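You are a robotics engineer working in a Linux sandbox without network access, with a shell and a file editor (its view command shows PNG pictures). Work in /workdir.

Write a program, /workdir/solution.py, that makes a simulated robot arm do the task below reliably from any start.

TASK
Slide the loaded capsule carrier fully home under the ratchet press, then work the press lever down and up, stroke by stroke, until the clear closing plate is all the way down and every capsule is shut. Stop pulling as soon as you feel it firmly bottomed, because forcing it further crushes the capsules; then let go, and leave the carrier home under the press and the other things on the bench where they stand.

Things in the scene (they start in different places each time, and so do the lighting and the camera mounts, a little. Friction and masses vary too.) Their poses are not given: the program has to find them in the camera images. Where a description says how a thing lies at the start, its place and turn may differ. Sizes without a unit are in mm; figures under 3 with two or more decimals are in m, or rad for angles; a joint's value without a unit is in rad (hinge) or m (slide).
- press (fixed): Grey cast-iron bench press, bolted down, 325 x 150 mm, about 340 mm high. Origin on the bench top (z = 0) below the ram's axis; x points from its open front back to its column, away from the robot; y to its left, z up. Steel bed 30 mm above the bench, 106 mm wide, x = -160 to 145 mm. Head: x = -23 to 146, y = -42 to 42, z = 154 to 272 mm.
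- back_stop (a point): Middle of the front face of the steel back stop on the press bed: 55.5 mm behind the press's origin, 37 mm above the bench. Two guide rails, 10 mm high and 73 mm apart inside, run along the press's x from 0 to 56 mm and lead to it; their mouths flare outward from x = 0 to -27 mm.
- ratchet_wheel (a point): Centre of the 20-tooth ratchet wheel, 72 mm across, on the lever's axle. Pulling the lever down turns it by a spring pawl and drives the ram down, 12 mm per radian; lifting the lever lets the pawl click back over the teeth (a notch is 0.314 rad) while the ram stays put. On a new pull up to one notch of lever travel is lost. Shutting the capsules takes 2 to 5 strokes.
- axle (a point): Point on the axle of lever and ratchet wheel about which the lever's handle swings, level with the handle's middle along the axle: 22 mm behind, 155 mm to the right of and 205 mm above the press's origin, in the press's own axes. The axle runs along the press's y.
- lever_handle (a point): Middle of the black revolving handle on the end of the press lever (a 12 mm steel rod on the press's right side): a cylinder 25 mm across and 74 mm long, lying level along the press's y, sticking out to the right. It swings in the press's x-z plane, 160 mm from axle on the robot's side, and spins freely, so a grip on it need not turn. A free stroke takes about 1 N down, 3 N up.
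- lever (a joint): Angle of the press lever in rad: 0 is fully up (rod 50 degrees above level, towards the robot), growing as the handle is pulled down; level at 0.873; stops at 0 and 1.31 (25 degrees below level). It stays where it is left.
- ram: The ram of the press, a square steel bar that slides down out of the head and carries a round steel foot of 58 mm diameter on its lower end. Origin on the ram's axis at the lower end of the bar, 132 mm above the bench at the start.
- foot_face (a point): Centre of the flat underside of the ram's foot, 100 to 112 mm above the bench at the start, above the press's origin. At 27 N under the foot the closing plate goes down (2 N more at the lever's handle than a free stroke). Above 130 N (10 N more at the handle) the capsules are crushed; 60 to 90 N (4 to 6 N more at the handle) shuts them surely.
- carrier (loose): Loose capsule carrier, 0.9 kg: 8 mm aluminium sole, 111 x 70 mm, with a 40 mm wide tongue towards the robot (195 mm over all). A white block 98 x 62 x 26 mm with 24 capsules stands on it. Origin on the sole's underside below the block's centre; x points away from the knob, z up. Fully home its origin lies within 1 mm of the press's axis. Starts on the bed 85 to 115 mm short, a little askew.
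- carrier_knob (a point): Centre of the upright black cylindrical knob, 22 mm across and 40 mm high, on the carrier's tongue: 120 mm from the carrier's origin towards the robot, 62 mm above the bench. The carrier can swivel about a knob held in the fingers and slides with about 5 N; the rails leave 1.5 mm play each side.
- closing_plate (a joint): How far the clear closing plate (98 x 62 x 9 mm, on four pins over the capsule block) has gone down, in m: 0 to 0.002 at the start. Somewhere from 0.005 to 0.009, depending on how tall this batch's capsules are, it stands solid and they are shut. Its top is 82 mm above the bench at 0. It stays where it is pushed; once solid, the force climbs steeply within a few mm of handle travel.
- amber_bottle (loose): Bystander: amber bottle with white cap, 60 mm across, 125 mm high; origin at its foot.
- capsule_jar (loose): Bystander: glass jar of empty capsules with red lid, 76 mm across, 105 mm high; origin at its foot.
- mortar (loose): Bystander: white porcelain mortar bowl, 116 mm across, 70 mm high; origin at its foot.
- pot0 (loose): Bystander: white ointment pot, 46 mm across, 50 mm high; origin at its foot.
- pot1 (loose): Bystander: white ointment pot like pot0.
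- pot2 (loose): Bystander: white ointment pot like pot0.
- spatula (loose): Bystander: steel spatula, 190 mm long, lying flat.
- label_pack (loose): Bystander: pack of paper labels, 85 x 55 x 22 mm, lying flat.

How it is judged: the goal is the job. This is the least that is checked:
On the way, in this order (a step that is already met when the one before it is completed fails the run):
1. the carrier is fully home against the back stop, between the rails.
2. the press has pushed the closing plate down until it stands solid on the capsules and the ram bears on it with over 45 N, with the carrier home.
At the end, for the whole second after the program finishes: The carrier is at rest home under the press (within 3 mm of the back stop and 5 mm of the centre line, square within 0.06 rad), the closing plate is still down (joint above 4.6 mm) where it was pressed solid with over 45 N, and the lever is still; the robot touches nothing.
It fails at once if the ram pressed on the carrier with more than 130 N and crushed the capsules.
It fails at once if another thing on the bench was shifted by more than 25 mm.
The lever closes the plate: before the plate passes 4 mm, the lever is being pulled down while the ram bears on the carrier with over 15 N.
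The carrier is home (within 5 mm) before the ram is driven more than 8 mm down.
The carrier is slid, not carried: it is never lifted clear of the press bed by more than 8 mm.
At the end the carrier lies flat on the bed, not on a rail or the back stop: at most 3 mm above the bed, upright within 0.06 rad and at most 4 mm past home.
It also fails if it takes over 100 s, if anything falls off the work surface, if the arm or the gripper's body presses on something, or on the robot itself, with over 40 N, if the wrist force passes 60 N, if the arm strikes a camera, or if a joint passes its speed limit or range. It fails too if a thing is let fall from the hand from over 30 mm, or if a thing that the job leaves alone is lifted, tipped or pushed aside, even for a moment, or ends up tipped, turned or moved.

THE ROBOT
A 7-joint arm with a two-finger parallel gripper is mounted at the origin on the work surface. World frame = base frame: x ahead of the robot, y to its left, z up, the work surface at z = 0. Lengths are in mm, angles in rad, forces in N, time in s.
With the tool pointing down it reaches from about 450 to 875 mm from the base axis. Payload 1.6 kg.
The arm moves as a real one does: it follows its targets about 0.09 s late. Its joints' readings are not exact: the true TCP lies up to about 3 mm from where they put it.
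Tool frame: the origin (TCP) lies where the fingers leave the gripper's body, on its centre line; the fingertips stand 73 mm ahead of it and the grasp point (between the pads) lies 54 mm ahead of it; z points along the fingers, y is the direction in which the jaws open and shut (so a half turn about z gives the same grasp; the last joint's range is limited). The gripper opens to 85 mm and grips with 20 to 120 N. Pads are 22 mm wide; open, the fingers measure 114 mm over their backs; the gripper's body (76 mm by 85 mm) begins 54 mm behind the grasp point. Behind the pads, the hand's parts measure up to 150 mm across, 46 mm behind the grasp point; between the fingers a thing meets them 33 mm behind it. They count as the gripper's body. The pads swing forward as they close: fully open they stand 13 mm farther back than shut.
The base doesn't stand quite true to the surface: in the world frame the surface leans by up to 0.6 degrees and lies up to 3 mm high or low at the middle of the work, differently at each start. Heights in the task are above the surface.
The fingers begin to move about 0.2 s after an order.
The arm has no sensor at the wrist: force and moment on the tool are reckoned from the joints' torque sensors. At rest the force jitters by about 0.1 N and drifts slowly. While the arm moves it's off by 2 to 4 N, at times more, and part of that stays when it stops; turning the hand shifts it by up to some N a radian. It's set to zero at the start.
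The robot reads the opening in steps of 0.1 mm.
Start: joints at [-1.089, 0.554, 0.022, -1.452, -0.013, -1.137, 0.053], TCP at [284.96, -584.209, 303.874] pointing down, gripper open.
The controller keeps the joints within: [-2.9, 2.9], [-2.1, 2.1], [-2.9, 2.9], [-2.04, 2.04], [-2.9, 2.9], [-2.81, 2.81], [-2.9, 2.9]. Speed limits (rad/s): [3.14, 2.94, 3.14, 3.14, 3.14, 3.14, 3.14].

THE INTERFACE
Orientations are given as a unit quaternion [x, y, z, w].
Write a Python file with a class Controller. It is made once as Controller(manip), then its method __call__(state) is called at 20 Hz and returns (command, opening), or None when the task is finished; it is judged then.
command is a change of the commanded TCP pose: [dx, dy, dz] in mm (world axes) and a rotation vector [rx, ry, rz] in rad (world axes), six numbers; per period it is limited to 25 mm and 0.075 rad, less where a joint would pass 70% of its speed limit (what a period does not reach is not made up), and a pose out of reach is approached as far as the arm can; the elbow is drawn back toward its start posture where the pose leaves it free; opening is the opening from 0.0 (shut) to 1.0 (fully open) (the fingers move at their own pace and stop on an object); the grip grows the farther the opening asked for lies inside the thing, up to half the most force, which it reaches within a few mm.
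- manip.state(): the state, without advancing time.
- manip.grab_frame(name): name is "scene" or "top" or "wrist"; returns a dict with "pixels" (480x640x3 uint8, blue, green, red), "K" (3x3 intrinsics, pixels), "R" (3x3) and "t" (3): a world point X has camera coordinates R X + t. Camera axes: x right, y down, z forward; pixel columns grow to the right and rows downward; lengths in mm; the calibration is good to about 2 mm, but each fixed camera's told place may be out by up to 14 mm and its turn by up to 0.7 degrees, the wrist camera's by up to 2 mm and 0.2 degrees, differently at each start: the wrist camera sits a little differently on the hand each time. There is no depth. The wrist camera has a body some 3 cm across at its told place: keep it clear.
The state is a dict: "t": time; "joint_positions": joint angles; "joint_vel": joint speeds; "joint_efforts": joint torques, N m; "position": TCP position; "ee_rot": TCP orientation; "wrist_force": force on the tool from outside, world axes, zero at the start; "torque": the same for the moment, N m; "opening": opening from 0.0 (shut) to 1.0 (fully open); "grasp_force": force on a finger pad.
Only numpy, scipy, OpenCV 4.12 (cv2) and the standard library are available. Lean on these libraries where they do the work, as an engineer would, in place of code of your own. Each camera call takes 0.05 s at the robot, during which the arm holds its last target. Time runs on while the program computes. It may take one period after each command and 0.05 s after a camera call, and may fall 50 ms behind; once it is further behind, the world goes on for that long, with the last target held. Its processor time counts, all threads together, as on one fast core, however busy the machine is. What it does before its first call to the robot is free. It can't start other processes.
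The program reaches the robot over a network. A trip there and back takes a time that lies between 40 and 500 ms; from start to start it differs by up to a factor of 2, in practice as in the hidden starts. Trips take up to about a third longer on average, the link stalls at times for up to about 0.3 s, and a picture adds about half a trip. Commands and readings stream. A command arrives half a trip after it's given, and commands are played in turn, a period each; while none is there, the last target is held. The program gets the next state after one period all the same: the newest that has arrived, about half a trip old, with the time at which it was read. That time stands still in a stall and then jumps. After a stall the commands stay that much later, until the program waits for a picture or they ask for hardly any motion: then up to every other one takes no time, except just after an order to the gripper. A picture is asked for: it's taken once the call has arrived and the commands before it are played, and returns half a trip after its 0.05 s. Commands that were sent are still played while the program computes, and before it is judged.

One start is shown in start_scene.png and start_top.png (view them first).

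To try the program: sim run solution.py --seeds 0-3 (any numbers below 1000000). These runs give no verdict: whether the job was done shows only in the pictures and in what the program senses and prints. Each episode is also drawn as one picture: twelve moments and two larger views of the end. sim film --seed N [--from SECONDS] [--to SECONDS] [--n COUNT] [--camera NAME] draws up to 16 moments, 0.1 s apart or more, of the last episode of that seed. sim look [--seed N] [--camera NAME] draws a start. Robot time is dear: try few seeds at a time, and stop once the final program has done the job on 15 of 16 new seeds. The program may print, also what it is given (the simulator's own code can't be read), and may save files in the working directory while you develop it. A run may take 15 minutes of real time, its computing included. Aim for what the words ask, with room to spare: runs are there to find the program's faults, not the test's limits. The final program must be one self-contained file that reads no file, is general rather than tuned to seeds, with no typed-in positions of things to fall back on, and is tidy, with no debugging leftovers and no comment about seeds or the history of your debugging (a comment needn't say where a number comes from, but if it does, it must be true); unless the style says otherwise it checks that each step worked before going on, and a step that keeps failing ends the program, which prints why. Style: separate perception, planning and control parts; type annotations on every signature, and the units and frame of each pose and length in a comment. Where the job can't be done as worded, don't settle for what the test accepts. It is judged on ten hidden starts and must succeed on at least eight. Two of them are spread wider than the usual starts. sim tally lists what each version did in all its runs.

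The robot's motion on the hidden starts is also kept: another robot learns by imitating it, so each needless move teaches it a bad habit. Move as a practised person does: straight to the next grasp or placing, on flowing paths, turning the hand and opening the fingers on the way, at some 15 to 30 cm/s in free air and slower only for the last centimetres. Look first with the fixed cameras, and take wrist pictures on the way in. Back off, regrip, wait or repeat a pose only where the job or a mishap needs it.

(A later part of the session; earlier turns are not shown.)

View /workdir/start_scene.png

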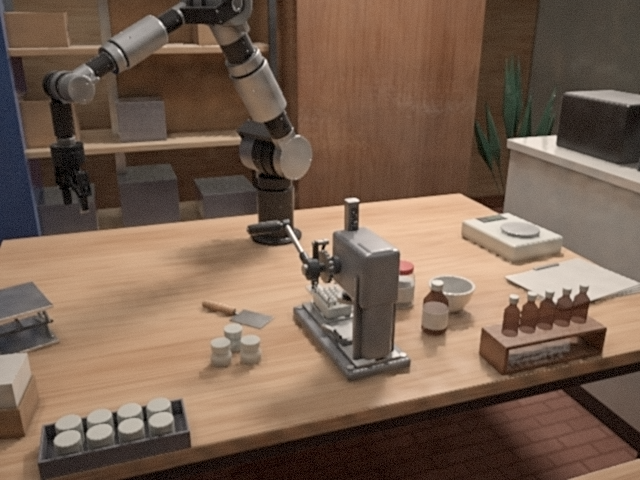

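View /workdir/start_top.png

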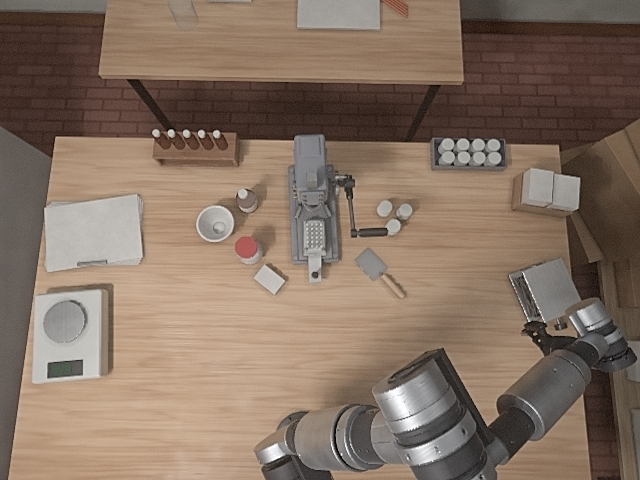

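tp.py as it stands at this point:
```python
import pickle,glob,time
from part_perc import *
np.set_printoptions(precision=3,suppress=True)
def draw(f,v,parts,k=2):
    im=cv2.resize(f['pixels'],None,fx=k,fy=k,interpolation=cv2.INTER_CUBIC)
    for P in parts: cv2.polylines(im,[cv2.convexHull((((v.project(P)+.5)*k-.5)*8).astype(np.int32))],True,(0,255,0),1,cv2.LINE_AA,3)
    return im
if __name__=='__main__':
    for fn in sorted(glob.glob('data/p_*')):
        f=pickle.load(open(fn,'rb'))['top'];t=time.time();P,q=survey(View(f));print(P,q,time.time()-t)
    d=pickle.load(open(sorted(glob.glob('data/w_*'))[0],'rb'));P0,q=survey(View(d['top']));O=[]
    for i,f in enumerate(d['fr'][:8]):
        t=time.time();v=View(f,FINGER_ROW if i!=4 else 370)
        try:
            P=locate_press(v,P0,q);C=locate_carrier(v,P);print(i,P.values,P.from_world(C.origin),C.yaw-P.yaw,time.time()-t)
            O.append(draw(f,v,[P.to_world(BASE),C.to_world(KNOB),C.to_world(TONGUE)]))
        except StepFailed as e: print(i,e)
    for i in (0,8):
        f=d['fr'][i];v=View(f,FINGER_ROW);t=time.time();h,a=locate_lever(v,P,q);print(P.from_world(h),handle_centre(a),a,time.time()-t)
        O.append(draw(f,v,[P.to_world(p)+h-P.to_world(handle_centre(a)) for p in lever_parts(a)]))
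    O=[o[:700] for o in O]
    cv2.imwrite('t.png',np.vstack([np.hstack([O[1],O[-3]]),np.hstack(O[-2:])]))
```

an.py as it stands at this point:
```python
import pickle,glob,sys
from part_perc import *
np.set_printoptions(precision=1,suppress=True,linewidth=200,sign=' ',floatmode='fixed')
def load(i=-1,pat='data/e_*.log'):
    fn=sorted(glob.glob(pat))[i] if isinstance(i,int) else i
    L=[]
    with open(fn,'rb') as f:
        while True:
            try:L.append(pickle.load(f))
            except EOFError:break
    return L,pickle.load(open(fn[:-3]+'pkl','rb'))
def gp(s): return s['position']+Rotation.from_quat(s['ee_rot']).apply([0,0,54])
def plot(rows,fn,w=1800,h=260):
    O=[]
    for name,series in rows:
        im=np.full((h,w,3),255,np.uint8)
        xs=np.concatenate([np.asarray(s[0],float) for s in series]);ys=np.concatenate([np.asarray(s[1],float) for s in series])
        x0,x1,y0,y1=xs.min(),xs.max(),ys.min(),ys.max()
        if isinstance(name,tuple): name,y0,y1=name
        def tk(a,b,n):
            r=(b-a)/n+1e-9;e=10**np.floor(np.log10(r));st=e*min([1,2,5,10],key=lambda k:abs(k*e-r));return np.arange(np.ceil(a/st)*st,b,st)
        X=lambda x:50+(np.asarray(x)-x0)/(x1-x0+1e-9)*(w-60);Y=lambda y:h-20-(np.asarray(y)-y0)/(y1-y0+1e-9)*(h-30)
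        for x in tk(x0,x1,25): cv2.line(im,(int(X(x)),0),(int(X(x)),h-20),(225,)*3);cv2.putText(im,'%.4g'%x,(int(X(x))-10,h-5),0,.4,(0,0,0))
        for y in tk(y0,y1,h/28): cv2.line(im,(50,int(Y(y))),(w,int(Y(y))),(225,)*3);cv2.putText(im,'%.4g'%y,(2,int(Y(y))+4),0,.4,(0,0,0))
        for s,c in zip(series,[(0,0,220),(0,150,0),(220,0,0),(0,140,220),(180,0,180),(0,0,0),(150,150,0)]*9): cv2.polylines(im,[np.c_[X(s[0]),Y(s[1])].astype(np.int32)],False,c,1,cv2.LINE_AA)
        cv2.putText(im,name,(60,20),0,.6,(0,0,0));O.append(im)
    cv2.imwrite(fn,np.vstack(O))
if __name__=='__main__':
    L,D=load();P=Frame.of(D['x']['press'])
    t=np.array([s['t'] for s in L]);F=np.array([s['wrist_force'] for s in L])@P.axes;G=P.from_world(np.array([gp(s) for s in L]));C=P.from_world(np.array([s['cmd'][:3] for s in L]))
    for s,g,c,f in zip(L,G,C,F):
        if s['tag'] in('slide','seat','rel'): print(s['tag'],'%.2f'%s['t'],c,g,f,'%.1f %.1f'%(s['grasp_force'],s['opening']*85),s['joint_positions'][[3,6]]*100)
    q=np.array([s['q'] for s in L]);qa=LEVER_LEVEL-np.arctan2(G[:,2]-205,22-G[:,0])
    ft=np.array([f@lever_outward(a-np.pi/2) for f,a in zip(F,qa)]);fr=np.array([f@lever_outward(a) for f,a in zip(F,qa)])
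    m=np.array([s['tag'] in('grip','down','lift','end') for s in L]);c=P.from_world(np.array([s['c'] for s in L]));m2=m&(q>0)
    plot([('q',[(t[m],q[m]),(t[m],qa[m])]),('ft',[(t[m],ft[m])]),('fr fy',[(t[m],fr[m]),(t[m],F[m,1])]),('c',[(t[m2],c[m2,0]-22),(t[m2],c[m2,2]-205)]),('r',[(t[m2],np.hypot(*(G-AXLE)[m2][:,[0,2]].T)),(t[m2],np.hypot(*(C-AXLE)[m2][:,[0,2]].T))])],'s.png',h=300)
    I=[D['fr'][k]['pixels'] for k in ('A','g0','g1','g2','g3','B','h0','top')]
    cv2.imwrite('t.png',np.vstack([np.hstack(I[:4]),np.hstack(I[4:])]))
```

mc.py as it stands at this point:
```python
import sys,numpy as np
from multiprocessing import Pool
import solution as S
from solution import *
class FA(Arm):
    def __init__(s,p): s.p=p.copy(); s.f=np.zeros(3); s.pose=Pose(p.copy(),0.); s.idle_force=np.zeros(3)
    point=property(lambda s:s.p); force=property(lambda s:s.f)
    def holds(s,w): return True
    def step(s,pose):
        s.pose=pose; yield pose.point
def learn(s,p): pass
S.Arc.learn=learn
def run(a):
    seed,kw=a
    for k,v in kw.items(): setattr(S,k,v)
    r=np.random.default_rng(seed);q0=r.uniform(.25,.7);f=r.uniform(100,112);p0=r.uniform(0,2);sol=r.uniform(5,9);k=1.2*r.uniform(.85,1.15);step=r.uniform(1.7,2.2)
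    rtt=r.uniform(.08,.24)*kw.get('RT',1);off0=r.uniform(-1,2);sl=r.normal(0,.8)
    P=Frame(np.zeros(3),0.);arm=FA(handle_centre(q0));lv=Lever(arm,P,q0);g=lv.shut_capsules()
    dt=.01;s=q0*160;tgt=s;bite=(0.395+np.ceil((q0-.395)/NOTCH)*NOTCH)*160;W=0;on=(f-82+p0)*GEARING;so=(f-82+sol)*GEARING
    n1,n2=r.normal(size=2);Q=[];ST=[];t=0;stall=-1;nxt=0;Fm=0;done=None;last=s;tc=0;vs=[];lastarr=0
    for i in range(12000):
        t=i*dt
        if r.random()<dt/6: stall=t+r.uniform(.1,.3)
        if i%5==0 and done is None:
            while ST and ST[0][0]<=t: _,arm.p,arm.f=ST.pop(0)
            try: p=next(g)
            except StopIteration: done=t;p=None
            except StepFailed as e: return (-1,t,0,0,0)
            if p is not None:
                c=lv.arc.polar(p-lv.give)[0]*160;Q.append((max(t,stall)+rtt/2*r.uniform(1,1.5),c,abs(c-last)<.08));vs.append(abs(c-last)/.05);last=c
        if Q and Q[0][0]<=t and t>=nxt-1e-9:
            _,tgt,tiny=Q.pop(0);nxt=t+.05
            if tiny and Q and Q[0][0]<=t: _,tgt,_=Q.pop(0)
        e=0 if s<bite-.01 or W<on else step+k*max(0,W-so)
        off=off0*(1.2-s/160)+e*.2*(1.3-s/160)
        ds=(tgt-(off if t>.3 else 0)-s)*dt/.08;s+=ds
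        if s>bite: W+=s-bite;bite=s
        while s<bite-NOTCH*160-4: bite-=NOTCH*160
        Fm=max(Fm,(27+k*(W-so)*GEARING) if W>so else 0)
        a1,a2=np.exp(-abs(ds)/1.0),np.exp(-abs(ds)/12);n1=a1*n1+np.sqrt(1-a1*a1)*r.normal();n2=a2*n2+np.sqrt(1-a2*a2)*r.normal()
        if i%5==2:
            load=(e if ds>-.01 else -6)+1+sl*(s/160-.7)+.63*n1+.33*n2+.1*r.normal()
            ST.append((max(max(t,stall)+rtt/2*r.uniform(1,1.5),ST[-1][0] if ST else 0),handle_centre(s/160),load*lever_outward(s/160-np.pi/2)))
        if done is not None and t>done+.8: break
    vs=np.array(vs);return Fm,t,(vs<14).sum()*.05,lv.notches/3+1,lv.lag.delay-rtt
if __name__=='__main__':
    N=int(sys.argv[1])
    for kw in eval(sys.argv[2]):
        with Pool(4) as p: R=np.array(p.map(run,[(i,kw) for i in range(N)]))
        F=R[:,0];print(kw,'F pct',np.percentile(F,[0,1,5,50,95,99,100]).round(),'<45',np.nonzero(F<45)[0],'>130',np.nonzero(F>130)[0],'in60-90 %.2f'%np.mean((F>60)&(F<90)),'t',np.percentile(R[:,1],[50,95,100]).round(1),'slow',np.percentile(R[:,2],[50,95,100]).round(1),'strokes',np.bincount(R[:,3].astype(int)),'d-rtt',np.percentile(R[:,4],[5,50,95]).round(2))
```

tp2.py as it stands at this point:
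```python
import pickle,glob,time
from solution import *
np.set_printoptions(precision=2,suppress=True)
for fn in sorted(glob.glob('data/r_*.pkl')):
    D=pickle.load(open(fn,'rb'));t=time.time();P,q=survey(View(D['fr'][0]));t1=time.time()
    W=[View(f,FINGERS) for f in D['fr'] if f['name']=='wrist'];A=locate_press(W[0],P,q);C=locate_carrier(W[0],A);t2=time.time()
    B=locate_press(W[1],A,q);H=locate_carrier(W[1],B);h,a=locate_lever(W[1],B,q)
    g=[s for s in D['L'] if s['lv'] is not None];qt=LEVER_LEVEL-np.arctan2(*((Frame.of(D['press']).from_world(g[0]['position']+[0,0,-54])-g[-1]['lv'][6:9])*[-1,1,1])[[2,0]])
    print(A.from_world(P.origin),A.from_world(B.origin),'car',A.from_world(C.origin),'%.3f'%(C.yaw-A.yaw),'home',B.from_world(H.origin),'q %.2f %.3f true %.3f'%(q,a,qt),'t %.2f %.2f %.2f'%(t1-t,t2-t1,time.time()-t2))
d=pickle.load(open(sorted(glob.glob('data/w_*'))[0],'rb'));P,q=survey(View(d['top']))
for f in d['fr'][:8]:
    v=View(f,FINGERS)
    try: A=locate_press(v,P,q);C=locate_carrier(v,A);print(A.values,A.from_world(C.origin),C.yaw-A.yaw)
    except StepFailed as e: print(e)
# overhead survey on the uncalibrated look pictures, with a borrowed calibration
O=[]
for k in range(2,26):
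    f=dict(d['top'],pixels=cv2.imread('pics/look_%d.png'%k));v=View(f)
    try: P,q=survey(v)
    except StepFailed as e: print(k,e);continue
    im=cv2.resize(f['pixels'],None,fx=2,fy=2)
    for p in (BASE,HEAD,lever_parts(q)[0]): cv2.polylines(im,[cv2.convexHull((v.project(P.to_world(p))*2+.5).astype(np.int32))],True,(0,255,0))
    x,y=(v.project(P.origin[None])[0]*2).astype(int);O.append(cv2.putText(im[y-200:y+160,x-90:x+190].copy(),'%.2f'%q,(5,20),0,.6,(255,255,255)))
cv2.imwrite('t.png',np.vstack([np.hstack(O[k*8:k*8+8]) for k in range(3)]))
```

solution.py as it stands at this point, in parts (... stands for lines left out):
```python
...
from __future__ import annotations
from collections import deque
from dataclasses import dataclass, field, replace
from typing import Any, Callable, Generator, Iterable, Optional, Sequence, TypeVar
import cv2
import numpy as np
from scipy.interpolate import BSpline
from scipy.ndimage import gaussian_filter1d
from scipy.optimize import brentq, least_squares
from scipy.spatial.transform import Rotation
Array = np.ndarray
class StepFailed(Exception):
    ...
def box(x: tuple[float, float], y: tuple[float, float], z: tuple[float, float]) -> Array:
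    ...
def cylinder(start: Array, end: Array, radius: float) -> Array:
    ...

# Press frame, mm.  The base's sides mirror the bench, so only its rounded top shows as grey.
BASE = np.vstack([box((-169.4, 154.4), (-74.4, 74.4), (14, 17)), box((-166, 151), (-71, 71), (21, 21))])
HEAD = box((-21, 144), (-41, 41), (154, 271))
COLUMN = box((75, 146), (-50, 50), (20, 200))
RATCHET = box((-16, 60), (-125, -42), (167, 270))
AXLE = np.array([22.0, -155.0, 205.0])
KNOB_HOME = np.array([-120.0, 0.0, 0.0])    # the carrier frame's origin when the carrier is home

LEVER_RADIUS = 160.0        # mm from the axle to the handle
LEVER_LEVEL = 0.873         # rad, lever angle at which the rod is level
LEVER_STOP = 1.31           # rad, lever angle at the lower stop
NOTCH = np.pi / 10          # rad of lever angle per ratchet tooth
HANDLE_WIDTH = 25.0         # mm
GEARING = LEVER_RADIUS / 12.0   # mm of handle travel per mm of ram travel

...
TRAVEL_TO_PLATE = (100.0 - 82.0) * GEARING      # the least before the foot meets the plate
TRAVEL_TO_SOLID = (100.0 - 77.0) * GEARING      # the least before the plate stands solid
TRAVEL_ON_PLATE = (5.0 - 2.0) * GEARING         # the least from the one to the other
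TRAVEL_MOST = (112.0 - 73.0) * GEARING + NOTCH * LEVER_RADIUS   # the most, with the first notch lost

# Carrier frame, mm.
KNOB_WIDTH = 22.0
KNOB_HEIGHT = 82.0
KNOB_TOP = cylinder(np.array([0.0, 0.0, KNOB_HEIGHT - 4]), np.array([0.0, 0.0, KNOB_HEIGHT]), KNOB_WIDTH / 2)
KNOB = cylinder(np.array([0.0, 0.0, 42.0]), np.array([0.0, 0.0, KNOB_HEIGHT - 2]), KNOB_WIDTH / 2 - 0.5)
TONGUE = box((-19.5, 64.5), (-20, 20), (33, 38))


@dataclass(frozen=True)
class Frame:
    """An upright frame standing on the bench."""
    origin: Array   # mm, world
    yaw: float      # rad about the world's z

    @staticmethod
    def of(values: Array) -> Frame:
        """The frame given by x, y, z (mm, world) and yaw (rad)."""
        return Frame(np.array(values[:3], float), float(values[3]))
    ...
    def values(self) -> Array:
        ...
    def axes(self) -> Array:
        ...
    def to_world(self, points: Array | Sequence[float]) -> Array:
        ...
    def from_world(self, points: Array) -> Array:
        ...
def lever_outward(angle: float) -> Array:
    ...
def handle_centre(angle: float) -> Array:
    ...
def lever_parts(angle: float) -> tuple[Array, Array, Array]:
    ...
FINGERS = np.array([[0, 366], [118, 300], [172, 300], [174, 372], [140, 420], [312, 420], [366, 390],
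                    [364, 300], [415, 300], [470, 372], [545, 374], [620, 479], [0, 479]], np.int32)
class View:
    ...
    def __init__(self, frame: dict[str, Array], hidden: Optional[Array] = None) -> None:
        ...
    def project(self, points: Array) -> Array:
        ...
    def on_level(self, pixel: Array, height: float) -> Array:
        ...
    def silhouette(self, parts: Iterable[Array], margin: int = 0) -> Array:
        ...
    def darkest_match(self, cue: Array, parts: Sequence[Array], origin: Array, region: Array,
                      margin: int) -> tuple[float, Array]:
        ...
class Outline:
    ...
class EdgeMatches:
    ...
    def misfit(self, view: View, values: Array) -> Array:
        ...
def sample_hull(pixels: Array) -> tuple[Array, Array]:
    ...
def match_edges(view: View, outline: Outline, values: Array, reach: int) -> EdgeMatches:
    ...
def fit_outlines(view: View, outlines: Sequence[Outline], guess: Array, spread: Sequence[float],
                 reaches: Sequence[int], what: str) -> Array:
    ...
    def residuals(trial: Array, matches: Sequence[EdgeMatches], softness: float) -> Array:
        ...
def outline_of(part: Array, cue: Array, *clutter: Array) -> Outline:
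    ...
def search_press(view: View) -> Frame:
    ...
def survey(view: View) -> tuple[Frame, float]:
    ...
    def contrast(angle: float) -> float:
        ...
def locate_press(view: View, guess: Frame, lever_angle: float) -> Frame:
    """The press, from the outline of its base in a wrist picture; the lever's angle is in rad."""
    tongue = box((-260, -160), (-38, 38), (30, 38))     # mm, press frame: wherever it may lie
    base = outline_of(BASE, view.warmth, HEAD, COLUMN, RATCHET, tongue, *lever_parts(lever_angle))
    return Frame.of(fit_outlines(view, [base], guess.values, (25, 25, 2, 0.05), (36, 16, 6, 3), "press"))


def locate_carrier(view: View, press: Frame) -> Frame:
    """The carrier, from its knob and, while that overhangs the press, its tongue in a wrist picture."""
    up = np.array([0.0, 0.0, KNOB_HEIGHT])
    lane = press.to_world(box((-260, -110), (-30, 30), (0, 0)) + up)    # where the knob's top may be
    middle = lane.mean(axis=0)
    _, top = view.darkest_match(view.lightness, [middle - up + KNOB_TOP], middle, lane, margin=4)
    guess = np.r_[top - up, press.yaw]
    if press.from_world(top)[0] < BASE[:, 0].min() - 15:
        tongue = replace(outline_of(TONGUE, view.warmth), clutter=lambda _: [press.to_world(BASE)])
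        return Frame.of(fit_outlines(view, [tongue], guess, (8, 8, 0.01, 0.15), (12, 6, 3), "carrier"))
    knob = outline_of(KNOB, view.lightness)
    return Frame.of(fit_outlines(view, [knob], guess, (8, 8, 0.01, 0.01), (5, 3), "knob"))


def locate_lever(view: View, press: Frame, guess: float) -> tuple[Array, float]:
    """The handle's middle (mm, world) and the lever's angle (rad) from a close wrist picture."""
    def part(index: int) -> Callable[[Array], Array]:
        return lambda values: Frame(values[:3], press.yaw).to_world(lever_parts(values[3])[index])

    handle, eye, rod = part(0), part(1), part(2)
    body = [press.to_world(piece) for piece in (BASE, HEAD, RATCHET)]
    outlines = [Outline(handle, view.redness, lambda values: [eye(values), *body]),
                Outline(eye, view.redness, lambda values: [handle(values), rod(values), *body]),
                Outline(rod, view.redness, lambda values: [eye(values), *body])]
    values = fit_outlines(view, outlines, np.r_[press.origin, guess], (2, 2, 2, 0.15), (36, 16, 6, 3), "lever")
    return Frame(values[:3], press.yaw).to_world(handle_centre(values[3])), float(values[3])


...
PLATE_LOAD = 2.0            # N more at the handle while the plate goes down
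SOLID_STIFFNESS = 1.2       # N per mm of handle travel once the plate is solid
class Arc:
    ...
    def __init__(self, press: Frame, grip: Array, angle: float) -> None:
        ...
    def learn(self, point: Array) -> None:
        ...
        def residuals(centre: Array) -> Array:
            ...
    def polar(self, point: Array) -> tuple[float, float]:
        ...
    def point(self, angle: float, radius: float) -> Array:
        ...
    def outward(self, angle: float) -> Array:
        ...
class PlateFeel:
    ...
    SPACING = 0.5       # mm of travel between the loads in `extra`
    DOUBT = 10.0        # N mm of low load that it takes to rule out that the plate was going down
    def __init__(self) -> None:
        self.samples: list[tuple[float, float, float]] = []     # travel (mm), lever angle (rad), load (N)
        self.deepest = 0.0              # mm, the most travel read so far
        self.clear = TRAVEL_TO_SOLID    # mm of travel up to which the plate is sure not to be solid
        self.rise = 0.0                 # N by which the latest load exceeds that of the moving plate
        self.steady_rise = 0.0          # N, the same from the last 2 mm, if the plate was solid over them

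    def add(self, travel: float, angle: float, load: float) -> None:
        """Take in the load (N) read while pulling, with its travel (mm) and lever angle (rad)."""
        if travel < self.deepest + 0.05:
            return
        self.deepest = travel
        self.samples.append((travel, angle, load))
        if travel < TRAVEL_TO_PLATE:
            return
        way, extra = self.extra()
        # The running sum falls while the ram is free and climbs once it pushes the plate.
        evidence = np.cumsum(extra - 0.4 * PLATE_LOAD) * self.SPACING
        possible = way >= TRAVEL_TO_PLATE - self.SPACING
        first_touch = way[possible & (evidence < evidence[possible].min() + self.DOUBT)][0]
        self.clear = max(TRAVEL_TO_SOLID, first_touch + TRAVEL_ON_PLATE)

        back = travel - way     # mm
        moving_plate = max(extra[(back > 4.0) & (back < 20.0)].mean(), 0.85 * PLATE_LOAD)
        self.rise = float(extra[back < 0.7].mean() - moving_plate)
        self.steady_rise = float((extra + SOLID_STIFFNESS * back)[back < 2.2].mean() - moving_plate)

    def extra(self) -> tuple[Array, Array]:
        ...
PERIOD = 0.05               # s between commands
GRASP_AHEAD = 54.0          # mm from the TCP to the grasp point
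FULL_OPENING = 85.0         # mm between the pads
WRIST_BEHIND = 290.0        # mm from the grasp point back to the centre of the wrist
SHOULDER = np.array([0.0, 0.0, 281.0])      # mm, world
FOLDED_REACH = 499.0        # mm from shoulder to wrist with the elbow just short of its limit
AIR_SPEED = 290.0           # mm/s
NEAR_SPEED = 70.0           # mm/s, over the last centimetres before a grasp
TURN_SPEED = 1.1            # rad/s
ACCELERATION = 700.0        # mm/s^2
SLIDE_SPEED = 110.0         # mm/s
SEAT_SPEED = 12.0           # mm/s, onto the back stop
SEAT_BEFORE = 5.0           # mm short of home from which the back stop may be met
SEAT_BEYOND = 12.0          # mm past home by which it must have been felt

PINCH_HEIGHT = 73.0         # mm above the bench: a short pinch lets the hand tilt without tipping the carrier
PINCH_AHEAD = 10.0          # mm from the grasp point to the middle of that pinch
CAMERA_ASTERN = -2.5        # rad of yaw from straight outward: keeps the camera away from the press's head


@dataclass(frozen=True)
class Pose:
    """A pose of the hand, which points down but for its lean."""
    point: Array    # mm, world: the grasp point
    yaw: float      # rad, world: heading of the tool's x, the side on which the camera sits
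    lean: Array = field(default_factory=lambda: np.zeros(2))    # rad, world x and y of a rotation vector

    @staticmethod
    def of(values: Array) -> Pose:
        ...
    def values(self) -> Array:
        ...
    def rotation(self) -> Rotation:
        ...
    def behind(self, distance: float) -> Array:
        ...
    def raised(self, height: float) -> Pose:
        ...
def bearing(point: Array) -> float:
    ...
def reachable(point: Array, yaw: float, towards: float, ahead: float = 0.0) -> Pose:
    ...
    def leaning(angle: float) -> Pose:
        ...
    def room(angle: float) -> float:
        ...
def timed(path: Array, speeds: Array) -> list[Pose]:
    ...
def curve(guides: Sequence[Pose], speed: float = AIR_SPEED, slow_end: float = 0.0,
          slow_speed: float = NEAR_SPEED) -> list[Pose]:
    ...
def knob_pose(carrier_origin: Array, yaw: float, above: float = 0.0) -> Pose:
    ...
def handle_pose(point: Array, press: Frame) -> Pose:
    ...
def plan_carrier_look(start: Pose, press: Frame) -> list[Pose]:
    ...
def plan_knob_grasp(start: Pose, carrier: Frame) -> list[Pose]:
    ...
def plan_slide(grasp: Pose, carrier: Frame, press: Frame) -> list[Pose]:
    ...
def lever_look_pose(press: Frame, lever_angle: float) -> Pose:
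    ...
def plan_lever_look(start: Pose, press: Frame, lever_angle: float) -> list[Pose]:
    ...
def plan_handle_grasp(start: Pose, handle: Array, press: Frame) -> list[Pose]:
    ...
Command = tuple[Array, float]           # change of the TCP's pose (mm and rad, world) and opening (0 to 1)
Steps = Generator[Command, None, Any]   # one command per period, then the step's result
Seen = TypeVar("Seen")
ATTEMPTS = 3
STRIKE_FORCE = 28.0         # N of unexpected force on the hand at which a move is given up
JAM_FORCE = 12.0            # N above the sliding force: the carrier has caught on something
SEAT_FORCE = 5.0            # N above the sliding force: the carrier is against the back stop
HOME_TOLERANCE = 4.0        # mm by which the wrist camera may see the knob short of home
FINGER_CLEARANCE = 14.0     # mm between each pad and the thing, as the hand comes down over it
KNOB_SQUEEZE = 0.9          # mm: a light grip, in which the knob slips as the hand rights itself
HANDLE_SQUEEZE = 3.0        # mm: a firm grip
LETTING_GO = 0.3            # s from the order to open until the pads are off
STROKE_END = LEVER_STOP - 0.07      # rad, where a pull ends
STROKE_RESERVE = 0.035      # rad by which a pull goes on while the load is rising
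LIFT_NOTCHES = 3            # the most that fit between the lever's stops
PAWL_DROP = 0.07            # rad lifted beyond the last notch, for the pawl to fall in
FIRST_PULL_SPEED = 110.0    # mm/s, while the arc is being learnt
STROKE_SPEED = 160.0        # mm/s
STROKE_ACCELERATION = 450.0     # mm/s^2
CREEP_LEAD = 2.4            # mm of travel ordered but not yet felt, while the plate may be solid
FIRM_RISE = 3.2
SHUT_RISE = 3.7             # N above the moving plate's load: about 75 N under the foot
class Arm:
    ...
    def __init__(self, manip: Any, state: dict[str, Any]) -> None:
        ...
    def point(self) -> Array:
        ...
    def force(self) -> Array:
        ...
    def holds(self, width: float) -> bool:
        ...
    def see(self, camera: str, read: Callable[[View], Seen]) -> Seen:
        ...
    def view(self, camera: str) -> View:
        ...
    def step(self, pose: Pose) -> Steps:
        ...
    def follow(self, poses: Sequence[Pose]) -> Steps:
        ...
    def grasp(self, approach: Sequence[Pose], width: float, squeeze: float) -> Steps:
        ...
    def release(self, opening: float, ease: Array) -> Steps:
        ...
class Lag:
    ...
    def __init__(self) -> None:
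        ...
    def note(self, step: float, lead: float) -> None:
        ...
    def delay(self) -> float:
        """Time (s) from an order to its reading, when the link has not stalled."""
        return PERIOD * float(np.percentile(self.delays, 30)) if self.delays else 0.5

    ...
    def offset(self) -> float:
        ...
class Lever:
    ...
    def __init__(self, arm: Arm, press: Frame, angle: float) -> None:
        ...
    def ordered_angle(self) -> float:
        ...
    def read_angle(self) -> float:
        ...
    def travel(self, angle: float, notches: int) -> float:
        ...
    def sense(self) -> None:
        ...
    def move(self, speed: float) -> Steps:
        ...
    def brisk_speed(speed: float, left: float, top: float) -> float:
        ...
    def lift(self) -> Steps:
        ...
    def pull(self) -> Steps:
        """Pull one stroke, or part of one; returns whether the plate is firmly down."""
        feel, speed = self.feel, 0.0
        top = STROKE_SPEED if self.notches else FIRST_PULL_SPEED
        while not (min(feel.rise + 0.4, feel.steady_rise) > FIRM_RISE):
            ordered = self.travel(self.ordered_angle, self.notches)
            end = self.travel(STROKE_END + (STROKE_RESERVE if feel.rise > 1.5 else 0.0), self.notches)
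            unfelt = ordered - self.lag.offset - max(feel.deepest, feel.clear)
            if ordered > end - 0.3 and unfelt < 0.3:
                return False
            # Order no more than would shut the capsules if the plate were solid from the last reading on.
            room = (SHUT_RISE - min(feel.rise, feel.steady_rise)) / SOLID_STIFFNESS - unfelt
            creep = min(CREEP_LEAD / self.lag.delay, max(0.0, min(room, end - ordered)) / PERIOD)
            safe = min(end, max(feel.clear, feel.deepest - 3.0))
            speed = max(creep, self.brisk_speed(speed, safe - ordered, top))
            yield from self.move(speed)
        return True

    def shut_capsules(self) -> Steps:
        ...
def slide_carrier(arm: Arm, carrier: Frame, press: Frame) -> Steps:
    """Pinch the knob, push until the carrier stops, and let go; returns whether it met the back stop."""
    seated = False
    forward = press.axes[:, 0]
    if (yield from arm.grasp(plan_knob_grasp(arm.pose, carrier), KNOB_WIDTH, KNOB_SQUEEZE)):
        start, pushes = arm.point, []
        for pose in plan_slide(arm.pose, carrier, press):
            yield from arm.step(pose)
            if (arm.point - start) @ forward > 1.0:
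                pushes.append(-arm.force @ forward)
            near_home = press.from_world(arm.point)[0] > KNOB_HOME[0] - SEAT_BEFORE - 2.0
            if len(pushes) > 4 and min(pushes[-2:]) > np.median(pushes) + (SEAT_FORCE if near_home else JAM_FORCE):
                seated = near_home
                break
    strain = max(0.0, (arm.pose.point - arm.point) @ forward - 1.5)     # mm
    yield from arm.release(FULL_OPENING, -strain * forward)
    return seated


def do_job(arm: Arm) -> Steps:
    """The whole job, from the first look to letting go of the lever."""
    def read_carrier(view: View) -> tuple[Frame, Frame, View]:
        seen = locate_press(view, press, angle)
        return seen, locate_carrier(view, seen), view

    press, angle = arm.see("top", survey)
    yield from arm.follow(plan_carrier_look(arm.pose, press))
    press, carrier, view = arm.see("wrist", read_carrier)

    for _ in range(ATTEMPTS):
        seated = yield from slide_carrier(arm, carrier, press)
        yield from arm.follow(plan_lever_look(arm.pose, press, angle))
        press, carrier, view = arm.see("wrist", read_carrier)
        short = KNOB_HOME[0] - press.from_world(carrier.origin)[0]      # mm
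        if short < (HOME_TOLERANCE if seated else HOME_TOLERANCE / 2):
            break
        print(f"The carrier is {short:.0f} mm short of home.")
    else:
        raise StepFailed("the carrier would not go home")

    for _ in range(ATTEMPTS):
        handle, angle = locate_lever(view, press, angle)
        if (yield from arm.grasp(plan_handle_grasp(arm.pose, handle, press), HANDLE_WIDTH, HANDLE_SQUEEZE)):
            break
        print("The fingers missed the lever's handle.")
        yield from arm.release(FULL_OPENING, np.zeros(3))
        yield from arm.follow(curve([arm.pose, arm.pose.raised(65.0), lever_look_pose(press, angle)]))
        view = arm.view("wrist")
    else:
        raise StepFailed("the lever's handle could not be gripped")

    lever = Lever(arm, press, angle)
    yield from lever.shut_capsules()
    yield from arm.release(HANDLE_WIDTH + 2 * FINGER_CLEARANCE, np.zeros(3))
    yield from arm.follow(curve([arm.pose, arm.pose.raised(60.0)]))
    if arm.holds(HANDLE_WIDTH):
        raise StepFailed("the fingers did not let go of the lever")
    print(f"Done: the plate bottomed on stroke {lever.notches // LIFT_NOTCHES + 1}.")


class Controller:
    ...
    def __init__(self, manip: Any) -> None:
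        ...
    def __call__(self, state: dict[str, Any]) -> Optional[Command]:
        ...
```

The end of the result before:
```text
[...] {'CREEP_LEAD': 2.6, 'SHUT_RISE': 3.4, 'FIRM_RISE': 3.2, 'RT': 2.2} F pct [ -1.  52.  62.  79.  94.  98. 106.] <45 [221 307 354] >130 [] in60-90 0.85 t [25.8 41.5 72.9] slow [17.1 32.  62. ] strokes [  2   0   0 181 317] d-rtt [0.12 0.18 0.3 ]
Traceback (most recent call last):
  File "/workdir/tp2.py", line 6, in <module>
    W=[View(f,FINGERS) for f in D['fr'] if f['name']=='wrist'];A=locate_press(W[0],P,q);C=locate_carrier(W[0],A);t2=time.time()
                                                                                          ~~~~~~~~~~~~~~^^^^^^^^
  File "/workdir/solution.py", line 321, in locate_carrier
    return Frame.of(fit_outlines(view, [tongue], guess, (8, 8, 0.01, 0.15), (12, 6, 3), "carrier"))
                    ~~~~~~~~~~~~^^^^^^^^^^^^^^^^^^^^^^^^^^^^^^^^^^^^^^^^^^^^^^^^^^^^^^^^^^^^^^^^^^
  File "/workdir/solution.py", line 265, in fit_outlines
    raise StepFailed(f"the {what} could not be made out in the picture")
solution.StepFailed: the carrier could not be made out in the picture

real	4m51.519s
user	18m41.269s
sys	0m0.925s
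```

```bash
cd /workdir; python3 - <<'E'
p=open('solution.py').read()
def R(a,b):
    global p
    assert a in p,a
    p=p.replace(a,b)
R("        self.steady_rise = 0.0          # N, the same from the last 2 mm, if the plate was solid over them\n","")
R("        self.steady_rise = float((extra + SOLID_STIFFNESS * back)[back < 2.2].mean() - moving_plate)\n","")
R("while not (min(feel.rise + 0.4, feel.steady_rise) > FIRM_RISE):","while True:")
R('''            if ordered > end - 0.3 and unfelt < 0.3:
                return False
''','''            firm = feel.rise > FIRM_RISE
            if unfelt < 0.3 and (firm or ordered > end - 0.3):
                return firm
''')
R("(SHUT_RISE - min(feel.rise, feel.steady_rise))","(SHUT_RISE - feel.rise)")
R('''            yield from self.move(speed)
        return True
''','''            yield from self.move(speed)
''')
R("np.percentile(self.delays, 30)","np.percentile(self.delays, 15)")
open('solution.py','w').write(p)
E
sed -i 's/except StepFailed as e: return/except StepFailed as e: print(seed,e);return/' mc.py
export OMP_NUM_THREADS=1 OPENBLAS_NUM_THREADS=1; python3 mc.py 600 "[dict(CREEP_LEAD=2.6,SHUT_RISE=3.5,FIRM_RISE=3.2),dict(CREEP_LEAD=2.6,SHUT_RISE=3.8,FIRM_RISE=3.1),dict(CREEP_LEAD=2.6,SHUT_RISE=3.6,FIRM_RISE=3.2,RT=2.2)]"
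```

```bash
cd /workdir; cat > tp3.py <<'E'
import pickle,glob,time
from solution import *
from tp import draw
O=[]
for fn in sorted(glob.glob('data/r_*.pkl')):
    D=pickle.load(open(fn,'rb'));P,q=survey(View(D['fr'][0]))
    for f in [f for f in D['fr'] if f['name']=='wrist'][:2]:
        view=View(f,FINGERS);press=locate_press(view,P,q)
        up = np.array([0.0, 0.0, KNOB_HEIGHT]);lane = press.to_world(box((-260, -110), (-30, 30), (0, 0)) + up);middle = lane.mean(axis=0)
        c, top = view.darkest_match(view.lightness, [middle - up + KNOB_TOP], middle, lane, margin=4);print(c,press.from_world(top))
        parts=[top-up+KNOB_TOP]
        try: C=locate_carrier(view,press);parts+=[C.to_world(TONGUE),C.to_world(KNOB)]
        except StepFailed as e: print(e)
        x,y=(view.project(top[None])[0]*4).astype(int);O.append(np.clip(draw(f,view,parts,4)[y-200:y+200,x-240:x+160]*1.4,0,255).astype(np.uint8))
O=O[-10:]
cv2.imwrite('t.png',np.vstack([np.hstack(O[::2]),np.hstack(O[1::2])]))
E
python3 tp3.py
```

View /workdir/t.png

```text
{'CREEP_LEAD': 2.6, 'SHUT_RISE': 3.5, 'FIRM_RISE': 3.2} F pct [ 51.  58.  66.  81.  97. 103. 113.] <45 [] >130 [] in60-90 0.82 t [18.2 27.5 37.5] slow [ 9.6 18.3 29.5] strokes [  0   0   0 229 371] d-rtt [0.07 0.11 0.18]
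{'CREEP_LEAD': 2.6, 'SHUT_RISE': 3.8, 'FIRM_RISE': 3.1} F pct [ 48.  63.  70.  85. 101. 108. 119.] <45 [] >130 [] in60-90 0.70 t [17.6 26.  36.4] slow [ 9.  17.4 28.4] strokes [  0   0   0 227 373] d-rtt [0.07 0.11 0.19]
264 the lever is stuck
395 the lever is stuck
{'CREEP_LEAD': 2.6, 'SHUT_RISE': 3.6, 'FIRM_RISE': 3.2, 'RT': 2.2} F pct [ -1.  60.  68.  82.  97. 103. 121.] <45 [264 395] >130 [] in60-90 0.79 t [24.8 39.9 68.5] slow [15.9 30.8 59.5] strokes [  2   0   0 232 366] d-rtt [0.11 0.16 0.23]
```

```text
0.04581642150878906 [-227.418   -1.34    82.   ]
0.038730379194021225 [-121.352   -6.083   82.   ]
0.0547521635890007 [-217.191    7.096   82.   ]
0.05060721933841705 [-122.138   -4.073   82.   ]
0.05798381194472313 [-191.067   20.546   82.   ]
the carrier could not be made out in the picture
0.05965511128306389 [-122.726   -4.359   82.   ]
0.04640693962574005 [-220.28    -6.124   82.   ]
0.05215287581086159 [-123.178   -4.953   82.   ]
0.04852425307035446 [-217.781    1.594   82.   ]
0.043571483343839645 [-122.549   -4.809   82.   ]
```

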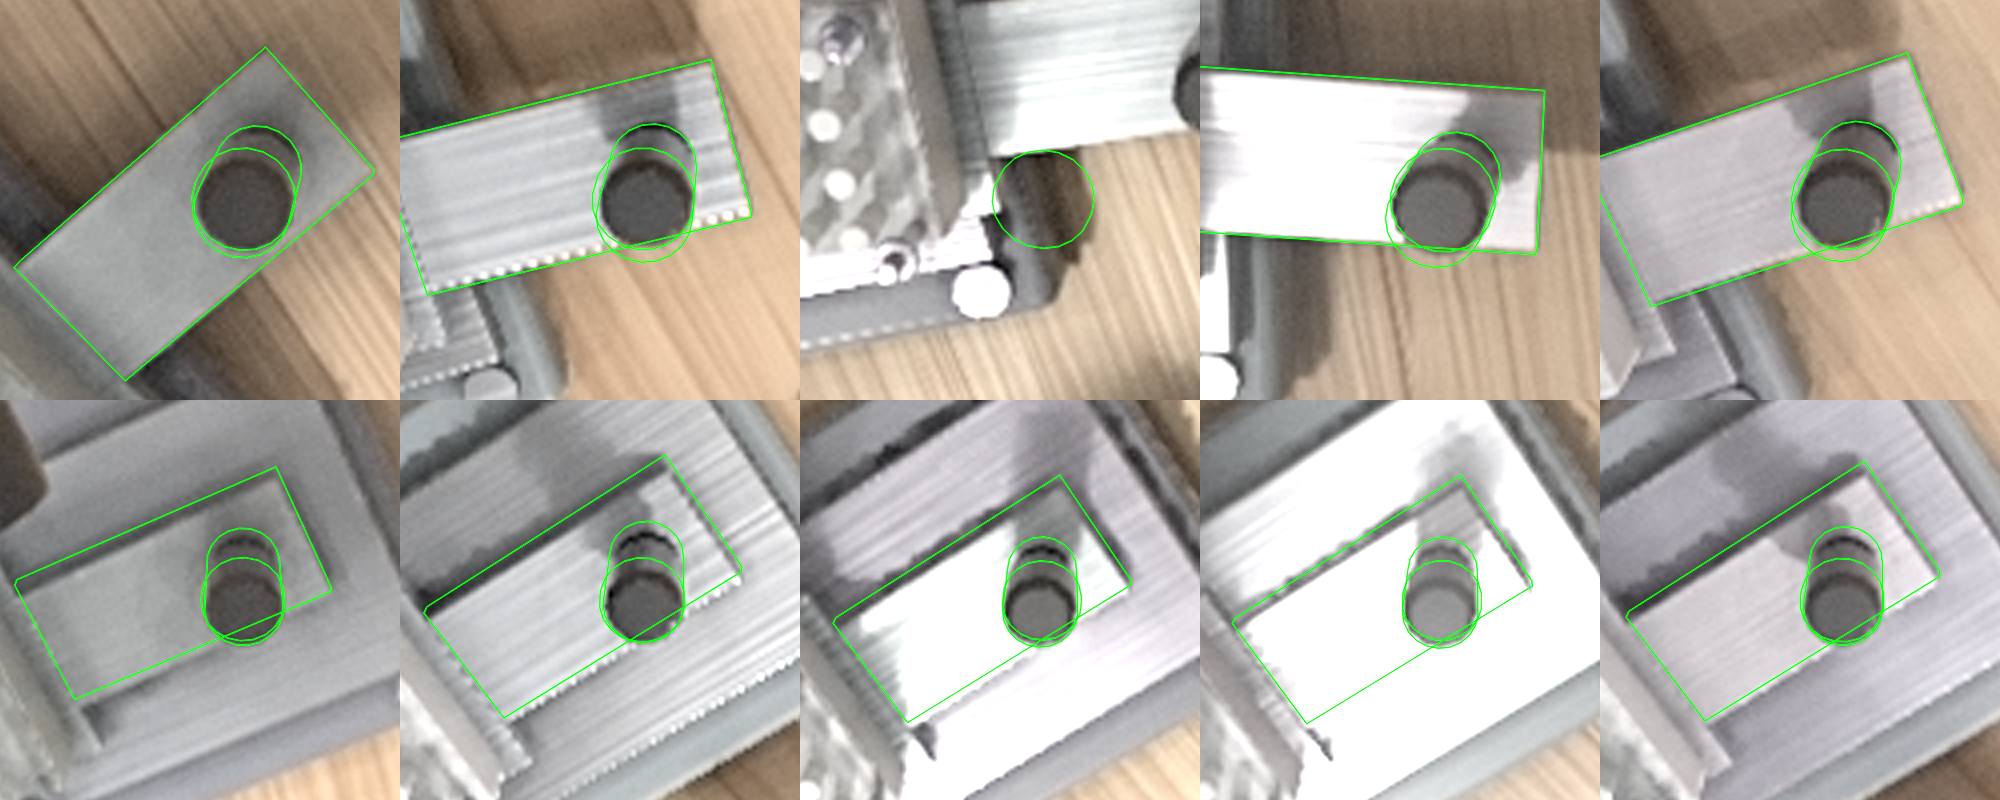

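```bash
cd /workdir; ls; sim tally; grep -n "FIRM_RISE\|SHUT_RISE\|CREEP_LEAD" solution.py; cat > tp4.py <<'E'
import pickle,glob
from solution import *
np.set_printoptions(precision=1,suppress=True)
def one(f,P,q):
    view=View(f,FINGERS);press=locate_press(view,P,q)
    tongue = replace(outline_of(TONGUE, view.warmth), clutter=lambda _: [press.to_world(BASE)])
    C=Frame.of(fit_outlines(view,[tongue],np.r_[press.to_world([-220,0,0]),press.yaw],(30,30,.01,.15),(28,12,5,3),'c'))
    cam=C.from_world(-view.rotation.T@view.shift)
    top=lambda v:C.to_world(cylinder(np.array([0,0,v[0]-.1]),np.array([0,0,v[0]]),v[1]))
    near=lambda v:[C.to_world(cylinder(np.r_[cam[:2]/np.linalg.norm(cam[:2])*8,v[0]-.1],np.r_[cam[:2]/np.linalg.norm(cam[:2])*8,v[0]],9))]
    r=fit_outlines(view,[Outline(top,view.lightness,near)],np.array([76.,10.5]),(10,2),(4,3,2),'k')
    print(cam,'top z, radius',r,press.from_world(C.origin),'%.3f'%(C.yaw-press.yaw))
d=pickle.load(open(sorted(glob.glob('data/w_*'))[0],'rb'));P,q=survey(View(d['top']))
for i in (0,1,2,5,6,7):
    try: one(d['fr'][i],P,q)
    except StepFailed as e: print(e)
for fn in sorted(glob.glob('data/r_*.pkl')):
    D=pickle.load(open(fn,'rb'));P,q=survey(View(D['fr'][0]))
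    try: one([f for f in D['fr'] if f['name']=='wrist'][0],P,q)
    except StepFailed as e: print(e)
E
python3 tp4.py
```

```text
a2.py
a3.py
a4.py
a5.py
a6.py
a7.py
a8.py
a9.py
an.py
c0.py
data
exp.py
k2.py
kin.py
mc.py
part_ctl.py
part_dev.py
part_exp.py
part_perc.py
part_plan.py
pics
probe.py
probe2.py
s.png
solution.py
start_scene.png
start_top.png
t.png
tp.py
tp2.py
tp3.py
tri.py
u.png
v.py
version 1, probe.py: 4 runs, on seeds 0-3; peak wrist force 0 N, highest fall 0 mm, largest shift of a thing to be left alone 0 mm
version 2, probe2.py: 1 runs, on seeds 0; peak wrist force 1 N, highest fall 0 mm, largest shift of a thing to be left alone 0 mm
version 3, exp.py: 1 runs, on seeds 3; peak wrist force 54 N, highest fall 0 mm, largest shift of a thing to be left alone 0 mm
version 4, exp.py: 2 runs, on seeds 0-1; peak wrist force 62 N, highest fall 0 mm, largest shift of a thing to be left alone 0 mm
version 5, exp.py: 4 runs, on seeds 2,4-5,15; peak wrist force 26 N, highest fall 0 mm, largest shift of a thing to be left alone 0 mm
The program as it stands hasn't run.
617:CREEP_LEAD = 2.4            # mm of travel ordered but not yet felt, while the plate may be solid
618:FIRM_RISE = 3.2
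619:SHUT_RISE = 3.7             # N above the moving plate's load: about 75 N under the foot
718:        if 0.0 <= under_way < 2 * CREEP_LEAD and np.all(np.diff(since[:12]) >= 0):
812:            firm = feel.rise > FIRM_RISE
816:            room = (SHUT_RISE - feel.rise) / SOLID_STIFFNESS - unfelt
817:            creep = min(CREEP_LEAD / self.lag.delay, max(0.0, min(room, end - ordered)) / PERIOD)
the k could not be made out in the picture
[-11.2 -76.5 396.2] top z, radius [72.4 10.1] [-210.7    1.7   -0. ] 0.023
[-31.  -75.5 305.2] top z, radius [72.  10.3] [-209.9    2.    -0. ] 0.022
[ 32.7  91.  409.3] top z, radius [75.6 10.2] [-210.8    0.2    0. ] 0.021
[ 13.4  90.9 276.4] top z, radius [73.7 10.1] [-209.9    0.1   -0. ] 0.036
[ 32.6  91.1 479.6] top z, radius [75.3 10.4] [-211.1    0.2    0. ] 0.019
[-87.6 -46.3 397.7] top z, radius [74.5 10.3] [-225.     0.4    0. ] -0.014
[ -46.1 -100.2  392.7] top z, radius [71.3 10.1] [-216.    11.1   -0. ] -0.065
[ -41.4 -102.4  394.7] top z, radius [72.6 10.2] [-233.6    6.5   -0. ] -0.058
[-41.  -98.2 392.4] top z, radius [72.3 10.3] [-218.4   -1.3   -0. ] -0.022
[-78.4 -96.4 392.8] top z, radius [72.7 10.1] [-215.3    5.    -0. ] -0.041
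```

```bash
cd /workdir; python3 - <<'E'
p=open('solution.py').read()
def R(a,b):
    global p
    assert a in p,a
    p=p.replace(a,b)
a=p.index('KNOB_HEIGHT = 82.0');b=p.index('\n\n@dataclass(frozen=True)\nclass Frame')
p=p[:a]+'''KNOB_TOP = np.array([0.0, 0.0, 77.0])       # middle of the dark disc that the knob shows from above
KNOB_DISC = cylinder(KNOB_TOP - [0.0, 0.0, 1.0], KNOB_TOP + [0.0, 0.0, 1.0], 10.3)
TONGUE = box((-19.5, 64.5), (-20, 20), (37, 42))
'''+p[b:]
a=p.index('def locate_carrier');b=p.index('def locate_lever')
p=p[:a]+'''def locate_tongue(view: View, press: Frame) -> Frame:
    """The carrier, from the part of its tongue that overhangs the press, in a wrist picture."""
    tongue = replace(outline_of(TONGUE, view.warmth), clutter=lambda _: [press.to_world(BASE)])
    guess = np.r_[press.to_world(KNOB_HOME - [CARRIER_SHORT, 0.0, 0.0]), press.yaw]
    return Frame.of(fit_outlines(view, [tongue], guess, (30, 30, 0.01, 0.15), (32, 14, 6, 3), "carrier"))


def locate_knob(view: View, press: Frame, short: float) -> Frame:
    """The carrier, from its knob in a wrist picture, when it is at most `short` mm from home."""
    lane = press.to_world(KNOB_HOME + KNOB_TOP + box((-short, 8), (-12, 12), (0, 0)))   # mm, world
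    middle = lane.mean(axis=0)
    _, top = view.darkest_match(view.lightness, [middle - KNOB_TOP + KNOB_DISC], middle, lane, margin=3)
    return Frame.of(fit_outlines(view, [outline_of(KNOB_DISC, view.lightness)], np.r_[top - KNOB_TOP, press.yaw],
                                 (5, 5, 0.01, 0.01), (3, 2), "knob"))


def locate_carrier(view: View, press: Frame, seated: bool) -> Frame:
    """The carrier in a wrist picture; `seated` tells whether it was felt to meet the back stop."""
    if seated:
        return locate_knob(view, press, 20.0)
    try:
        return locate_tongue(view, press)
    except StepFailed:
        return locate_knob(view, press, 70.0)


'''+p[b:]
R("when the carrier is home\n","when the carrier is home\nCARRIER_SHORT = 100.0       # mm, middle of the range by which the carrier starts short of home\n")
R("locate_carrier(view, seen), view","locate_carrier(view, seen, seated), view")
R('''    press, angle = arm.see("top", survey)
''','''    seated = False
    press, angle = arm.see("top", survey)
''')
R("PINCH_HEIGHT = 73.0","PINCH_HEIGHT = 71.0")
R("CREEP_LEAD = 2.4 ","CREEP_LEAD = 2.6 ")
R('''FIRM_RISE = 3.2
SHUT_RISE = 3.7             # N above the moving plate's load: about 75 N under the foot''','''FIRM_RISE = 3.2             # N above the moving plate's load at which it has bottomed: 70 N under the foot
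SHUT_RISE = 3.5             # N above the moving plate's load that the pull aims for: 74 N under the foot''')
open('solution.py','w').write(p)
E
sed -i 's/C=locate_carrier(W\[0\],A)/C=locate_carrier(W[0],A,False)/; s/H=locate_carrier(W\[1\],B)/H=locate_carrier(W[1],B,True);print(B.from_world(locate_carrier(W[1],B,False).origin),end=" ")/; s/C=locate_carrier(v,A)/C=locate_carrier(v,A,False)/' tp2.py; python3 tp2.py
cat > dbg.py <<'E'
import mc,solution as S,numpy as np
om=S.Lever.move;log=[]
def mv(s,v):
    yield from om(s,v)
    log.append((v,s.ordered_angle,s.read_angle,s.notches,s.read_notches,s.feel.deepest,s.feel.clear,s.feel.rise,s.lag.offset,s.lag.delay,np.linalg.norm(s.arm.force)))
S.Lever.move=mv
np.set_printoptions(precision=2,suppress=True,linewidth=200)
for sd in (264,395):
    log.clear();print(mc.run((sd,dict(RT=2.2,SHUT_RISE=3.6))));print(np.array(log)[-75::3])
E
python3 dbg.py
```

```text
[-119.91   -2.83    0.  ] [-10.45  22.92   2.43] [-0.8  -0.9  -0.07] car [-225.76   -0.06    0.  ] -0.012 home [-119.91   -2.83    0.  ] q 0.43 0.420 true 0.460 t 0.24 0.06 0.24
[-121.3    -1.58   -0.  ] [10.64  6.52 -1.85] [ 1.06 -0.64  0.84] car [-216.32   10.03   -0.  ] -0.063 home [-121.3    -1.58   -0.  ] q 0.60 0.643 true 0.632 t 0.30 0.06 0.30
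[-120.08   -1.44    0.  ] [-8.02 -0.2  -0.34] [-2.22 -0.68  0.08] car [-233.87    5.38   -0.  ] -0.059 home [-120.08   -1.43    0.  ] q 0.25 0.325 true 0.338 t 0.24 0.07 0.25
[-120.91   -2.27    0.  ] [-9.11  6.48 -2.01] [-1.18 -3.57  0.61] car [-218.62   -2.32   -0.  ] -0.024 home [-120.91   -2.27    0.  ] q 0.28 0.352 true 0.326 t 0.22 0.06 0.24
[-121.08   -2.03    0.  ] [-13.56   1.95  -1.68] [ 0.77 -0.68  1.17] car [-216.01    4.03   -0.  ] -0.037 home [-121.08   -2.03    0.  ] q 0.45 0.487 true 0.486 t 0.23 0.06 0.31
[689.39  36.79   0.94  -0.2 ] [-211.22    1.32   -0.  ] 0.026721921421217293
[689.24  38.63   4.43  -0.19] [-210.55    0.92   -0.  ] 0.020697776064334455
[688.19  39.2    5.1   -0.19] [-210.01    1.03   -0.  ] 0.020667849427756846
[689.08  39.43   3.98  -0.19] [-209.87    0.53    0.  ] 0.023909017394316417
[688.95  39.57   5.47  -0.19] [-209.65    0.68   -0.  ] 0.027542781597941823
[689.81  38.4    3.42  -0.19] [-210.22    1.11   -0.  ] 0.02367000579636283
[689.55  39.48   6.16  -0.19] [-209.34    1.25   -0.  ] 0.034375333138686126
[690.    38.13   2.72  -0.19] [-210.63    0.96    0.  ] 0.016625803172594156
264 the lever is stuck
(-1, 31.05, 0, 0, 0)
[[  4.73   0.45   0.41   9.     9.   450.99 393.99  -1.81   3.     0.55   4.35]
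 [  4.73   0.46   0.41   9.     9.   451.42 393.92  -2.83   3.     0.55   4.74]
 [  4.73   0.46   0.42   9.     9.   452.3  394.3   -5.55   3.     0.55   0.17]
 [  4.73   0.47   0.42   9.     9.   452.74 394.24  -3.79   3.     0.55   5.17]
 [  4.73   0.47   0.43   9.     9.   453.62 394.12  -4.85   3.     0.55   1.18]
 [  4.73   0.48   0.43   9.     9.   454.5  394.    -1.87   3.     0.55   2.04]
 [  4.27   0.48   0.44   9.     9.   454.81 394.31  -4.64   3.     0.55   4.03]
 [  4.73   0.49   0.44   9.     9.   455.39 394.39  -3.86   3.     0.55   2.32]
 [  4.73   0.49   0.44   9.     9.   456.27 394.27  -4.13   3.     0.55   2.37]
 [  3.51   0.49   0.45   9.     9.   457.16 394.16  -1.9    3.     0.55   1.17]
 [  4.73   0.5    0.45   9.     9.   457.6  394.1   -1.94   3.     0.55   1.71]
 [  4.73   0.5    0.46   9.     9.   458.47 393.97  -4.43   3.     0.55   1.09]
 [  4.73   0.51   0.46   9.     9.   458.91 394.41  -2.43   3.     0.55   1.33]
 [  4.73   0.51   0.47   9.     9.   459.78 394.28  -4.61   3.     0.55   1.03]
 [  4.73   0.52   0.47   9.     9.   460.   394.    -6.31   3.     0.55   4.4 ]
 [  4.73   0.52   0.47   9.     9.   460.64 394.14  -3.74   3.     0.55   3.93]
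 [  1.15   0.52   0.48   9.     9.   461.45 393.95  -2.05   3.     0.55   1.08]
 [  4.73   0.53   0.48   9.     9.   462.34 394.34  -2.56   3.     0.55   0.78]
 [  4.73   0.53   0.48   9.     9.   462.78 394.78  -2.08   3.     0.55   4.11]
 [  4.73   0.54   0.49   9.     9.   463.68 399.68  -5.08   3.     0.55   1.39]
 [  4.73   0.54   0.49   9.     9.   464.12 400.62  -2.11   3.     0.55   1.73]
 [ 49.73   0.57   0.5    9.     9.   464.56 500.56  -2.49   3.     0.55   5.42]
 [  0.     0.62   0.5    9.     9.   465.4  400.4   -2.42   3.     0.55   4.19]
 [  0.     0.62   0.51   9.     9.   466.24 403.24  -3.2    3.     0.55   0.79]
 [  0.     0.62   0.51   9.     9.   466.43 503.43  -6.07   3.     0.55   6.01]]
395 the lever is stuck
(-1, 35.25, 0, 0, 0)
[[  3.71   0.43   0.39   9.     9.   470.34 416.34  -1.79   2.37   0.7    2.91]
 [  3.71   0.43   0.4    9.     9.   470.5  416.5   -4.18   2.39   0.7    4.53]
 [  3.71   0.44   0.4    9.     9.   471.14 416.64  -7.26   2.39   0.7    5.25]
 [  3.71   0.44   0.4    9.     9.   471.8  416.3   -7.32   2.39   0.7    4.55]
 [  3.71   0.44   0.41   9.     9.   472.14 416.64  -7.58   2.39   0.7    5.42]
 [  3.71   0.45   0.41   9.     9.   472.47 416.47  -8.24   3.     0.7    6.31]
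 [  3.71   0.45   0.41   9.     9.   473.32 416.32  -4.23   2.94   0.7    4.29]
 [  3.71   0.45   0.42   9.     9.   473.81 416.31  -5.39   2.94   0.7    5.89]
 [  3.71   0.46   0.42   9.     9.   474.67 416.17  -3.5    2.94   0.7    0.59]
 [  3.71   0.46   0.42   9.     9.   474.67 416.17  -3.5    2.94   0.7    5.55]
 [  3.71   0.46   0.42   9.     9.   475.35 416.35  -1.94   2.94   0.7    5.57]
 [  3.71   0.47   0.42   9.     9.   475.35 416.35  -1.94   3.     0.7    5.57]
 [  3.71   0.47   0.43   9.     9.   476.16 417.16  -5.64   3.     0.7    5.02]
 [  3.71   0.47   0.44   9.     9.   476.83 416.33  -6.45   3.     0.7    4.39]
 [  3.71   0.48   0.44   9.     9.   477.51 421.01  -5.99   3.     0.7    4.19]
 [  3.71   0.48   0.44   9.     9.   477.51 421.01  -5.99   3.     0.7    4.19]
 [  3.71   0.49   0.44   9.     9.   478.42 422.42  -3.15   3.     0.7    6.54]
 [ 48.71   0.51   0.45   9.     9.   478.86 420.36  -5.22   3.     0.7    5.71]
 [ 48.71   0.53   0.45   9.     9.   479.79 424.29  -1.84   3.     0.7    2.57]
 [ 22.5    0.54   0.45   9.     9.   479.87 517.87  -5.59   3.     0.7    5.87]
 [ 90.     0.6    0.46   9.     9.   480.47 517.97  -4.66   3.     0.7    5.08]
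 [ 58.01   0.68   0.46   9.     9.   481.16 518.16  -1.82   3.     0.7    0.86]
 [  3.71   0.7    0.46   9.     9.   481.5  518.5   -1.51   3.     0.7    1.41]
 [  3.71   0.7    0.48   9.     9.   483.93 522.43  -7.29   3.     0.7    4.64]
 [ 23.19   0.73   0.49   9.     9.   485.97 523.47  -4.47   3.     0.7    3.86]]
```

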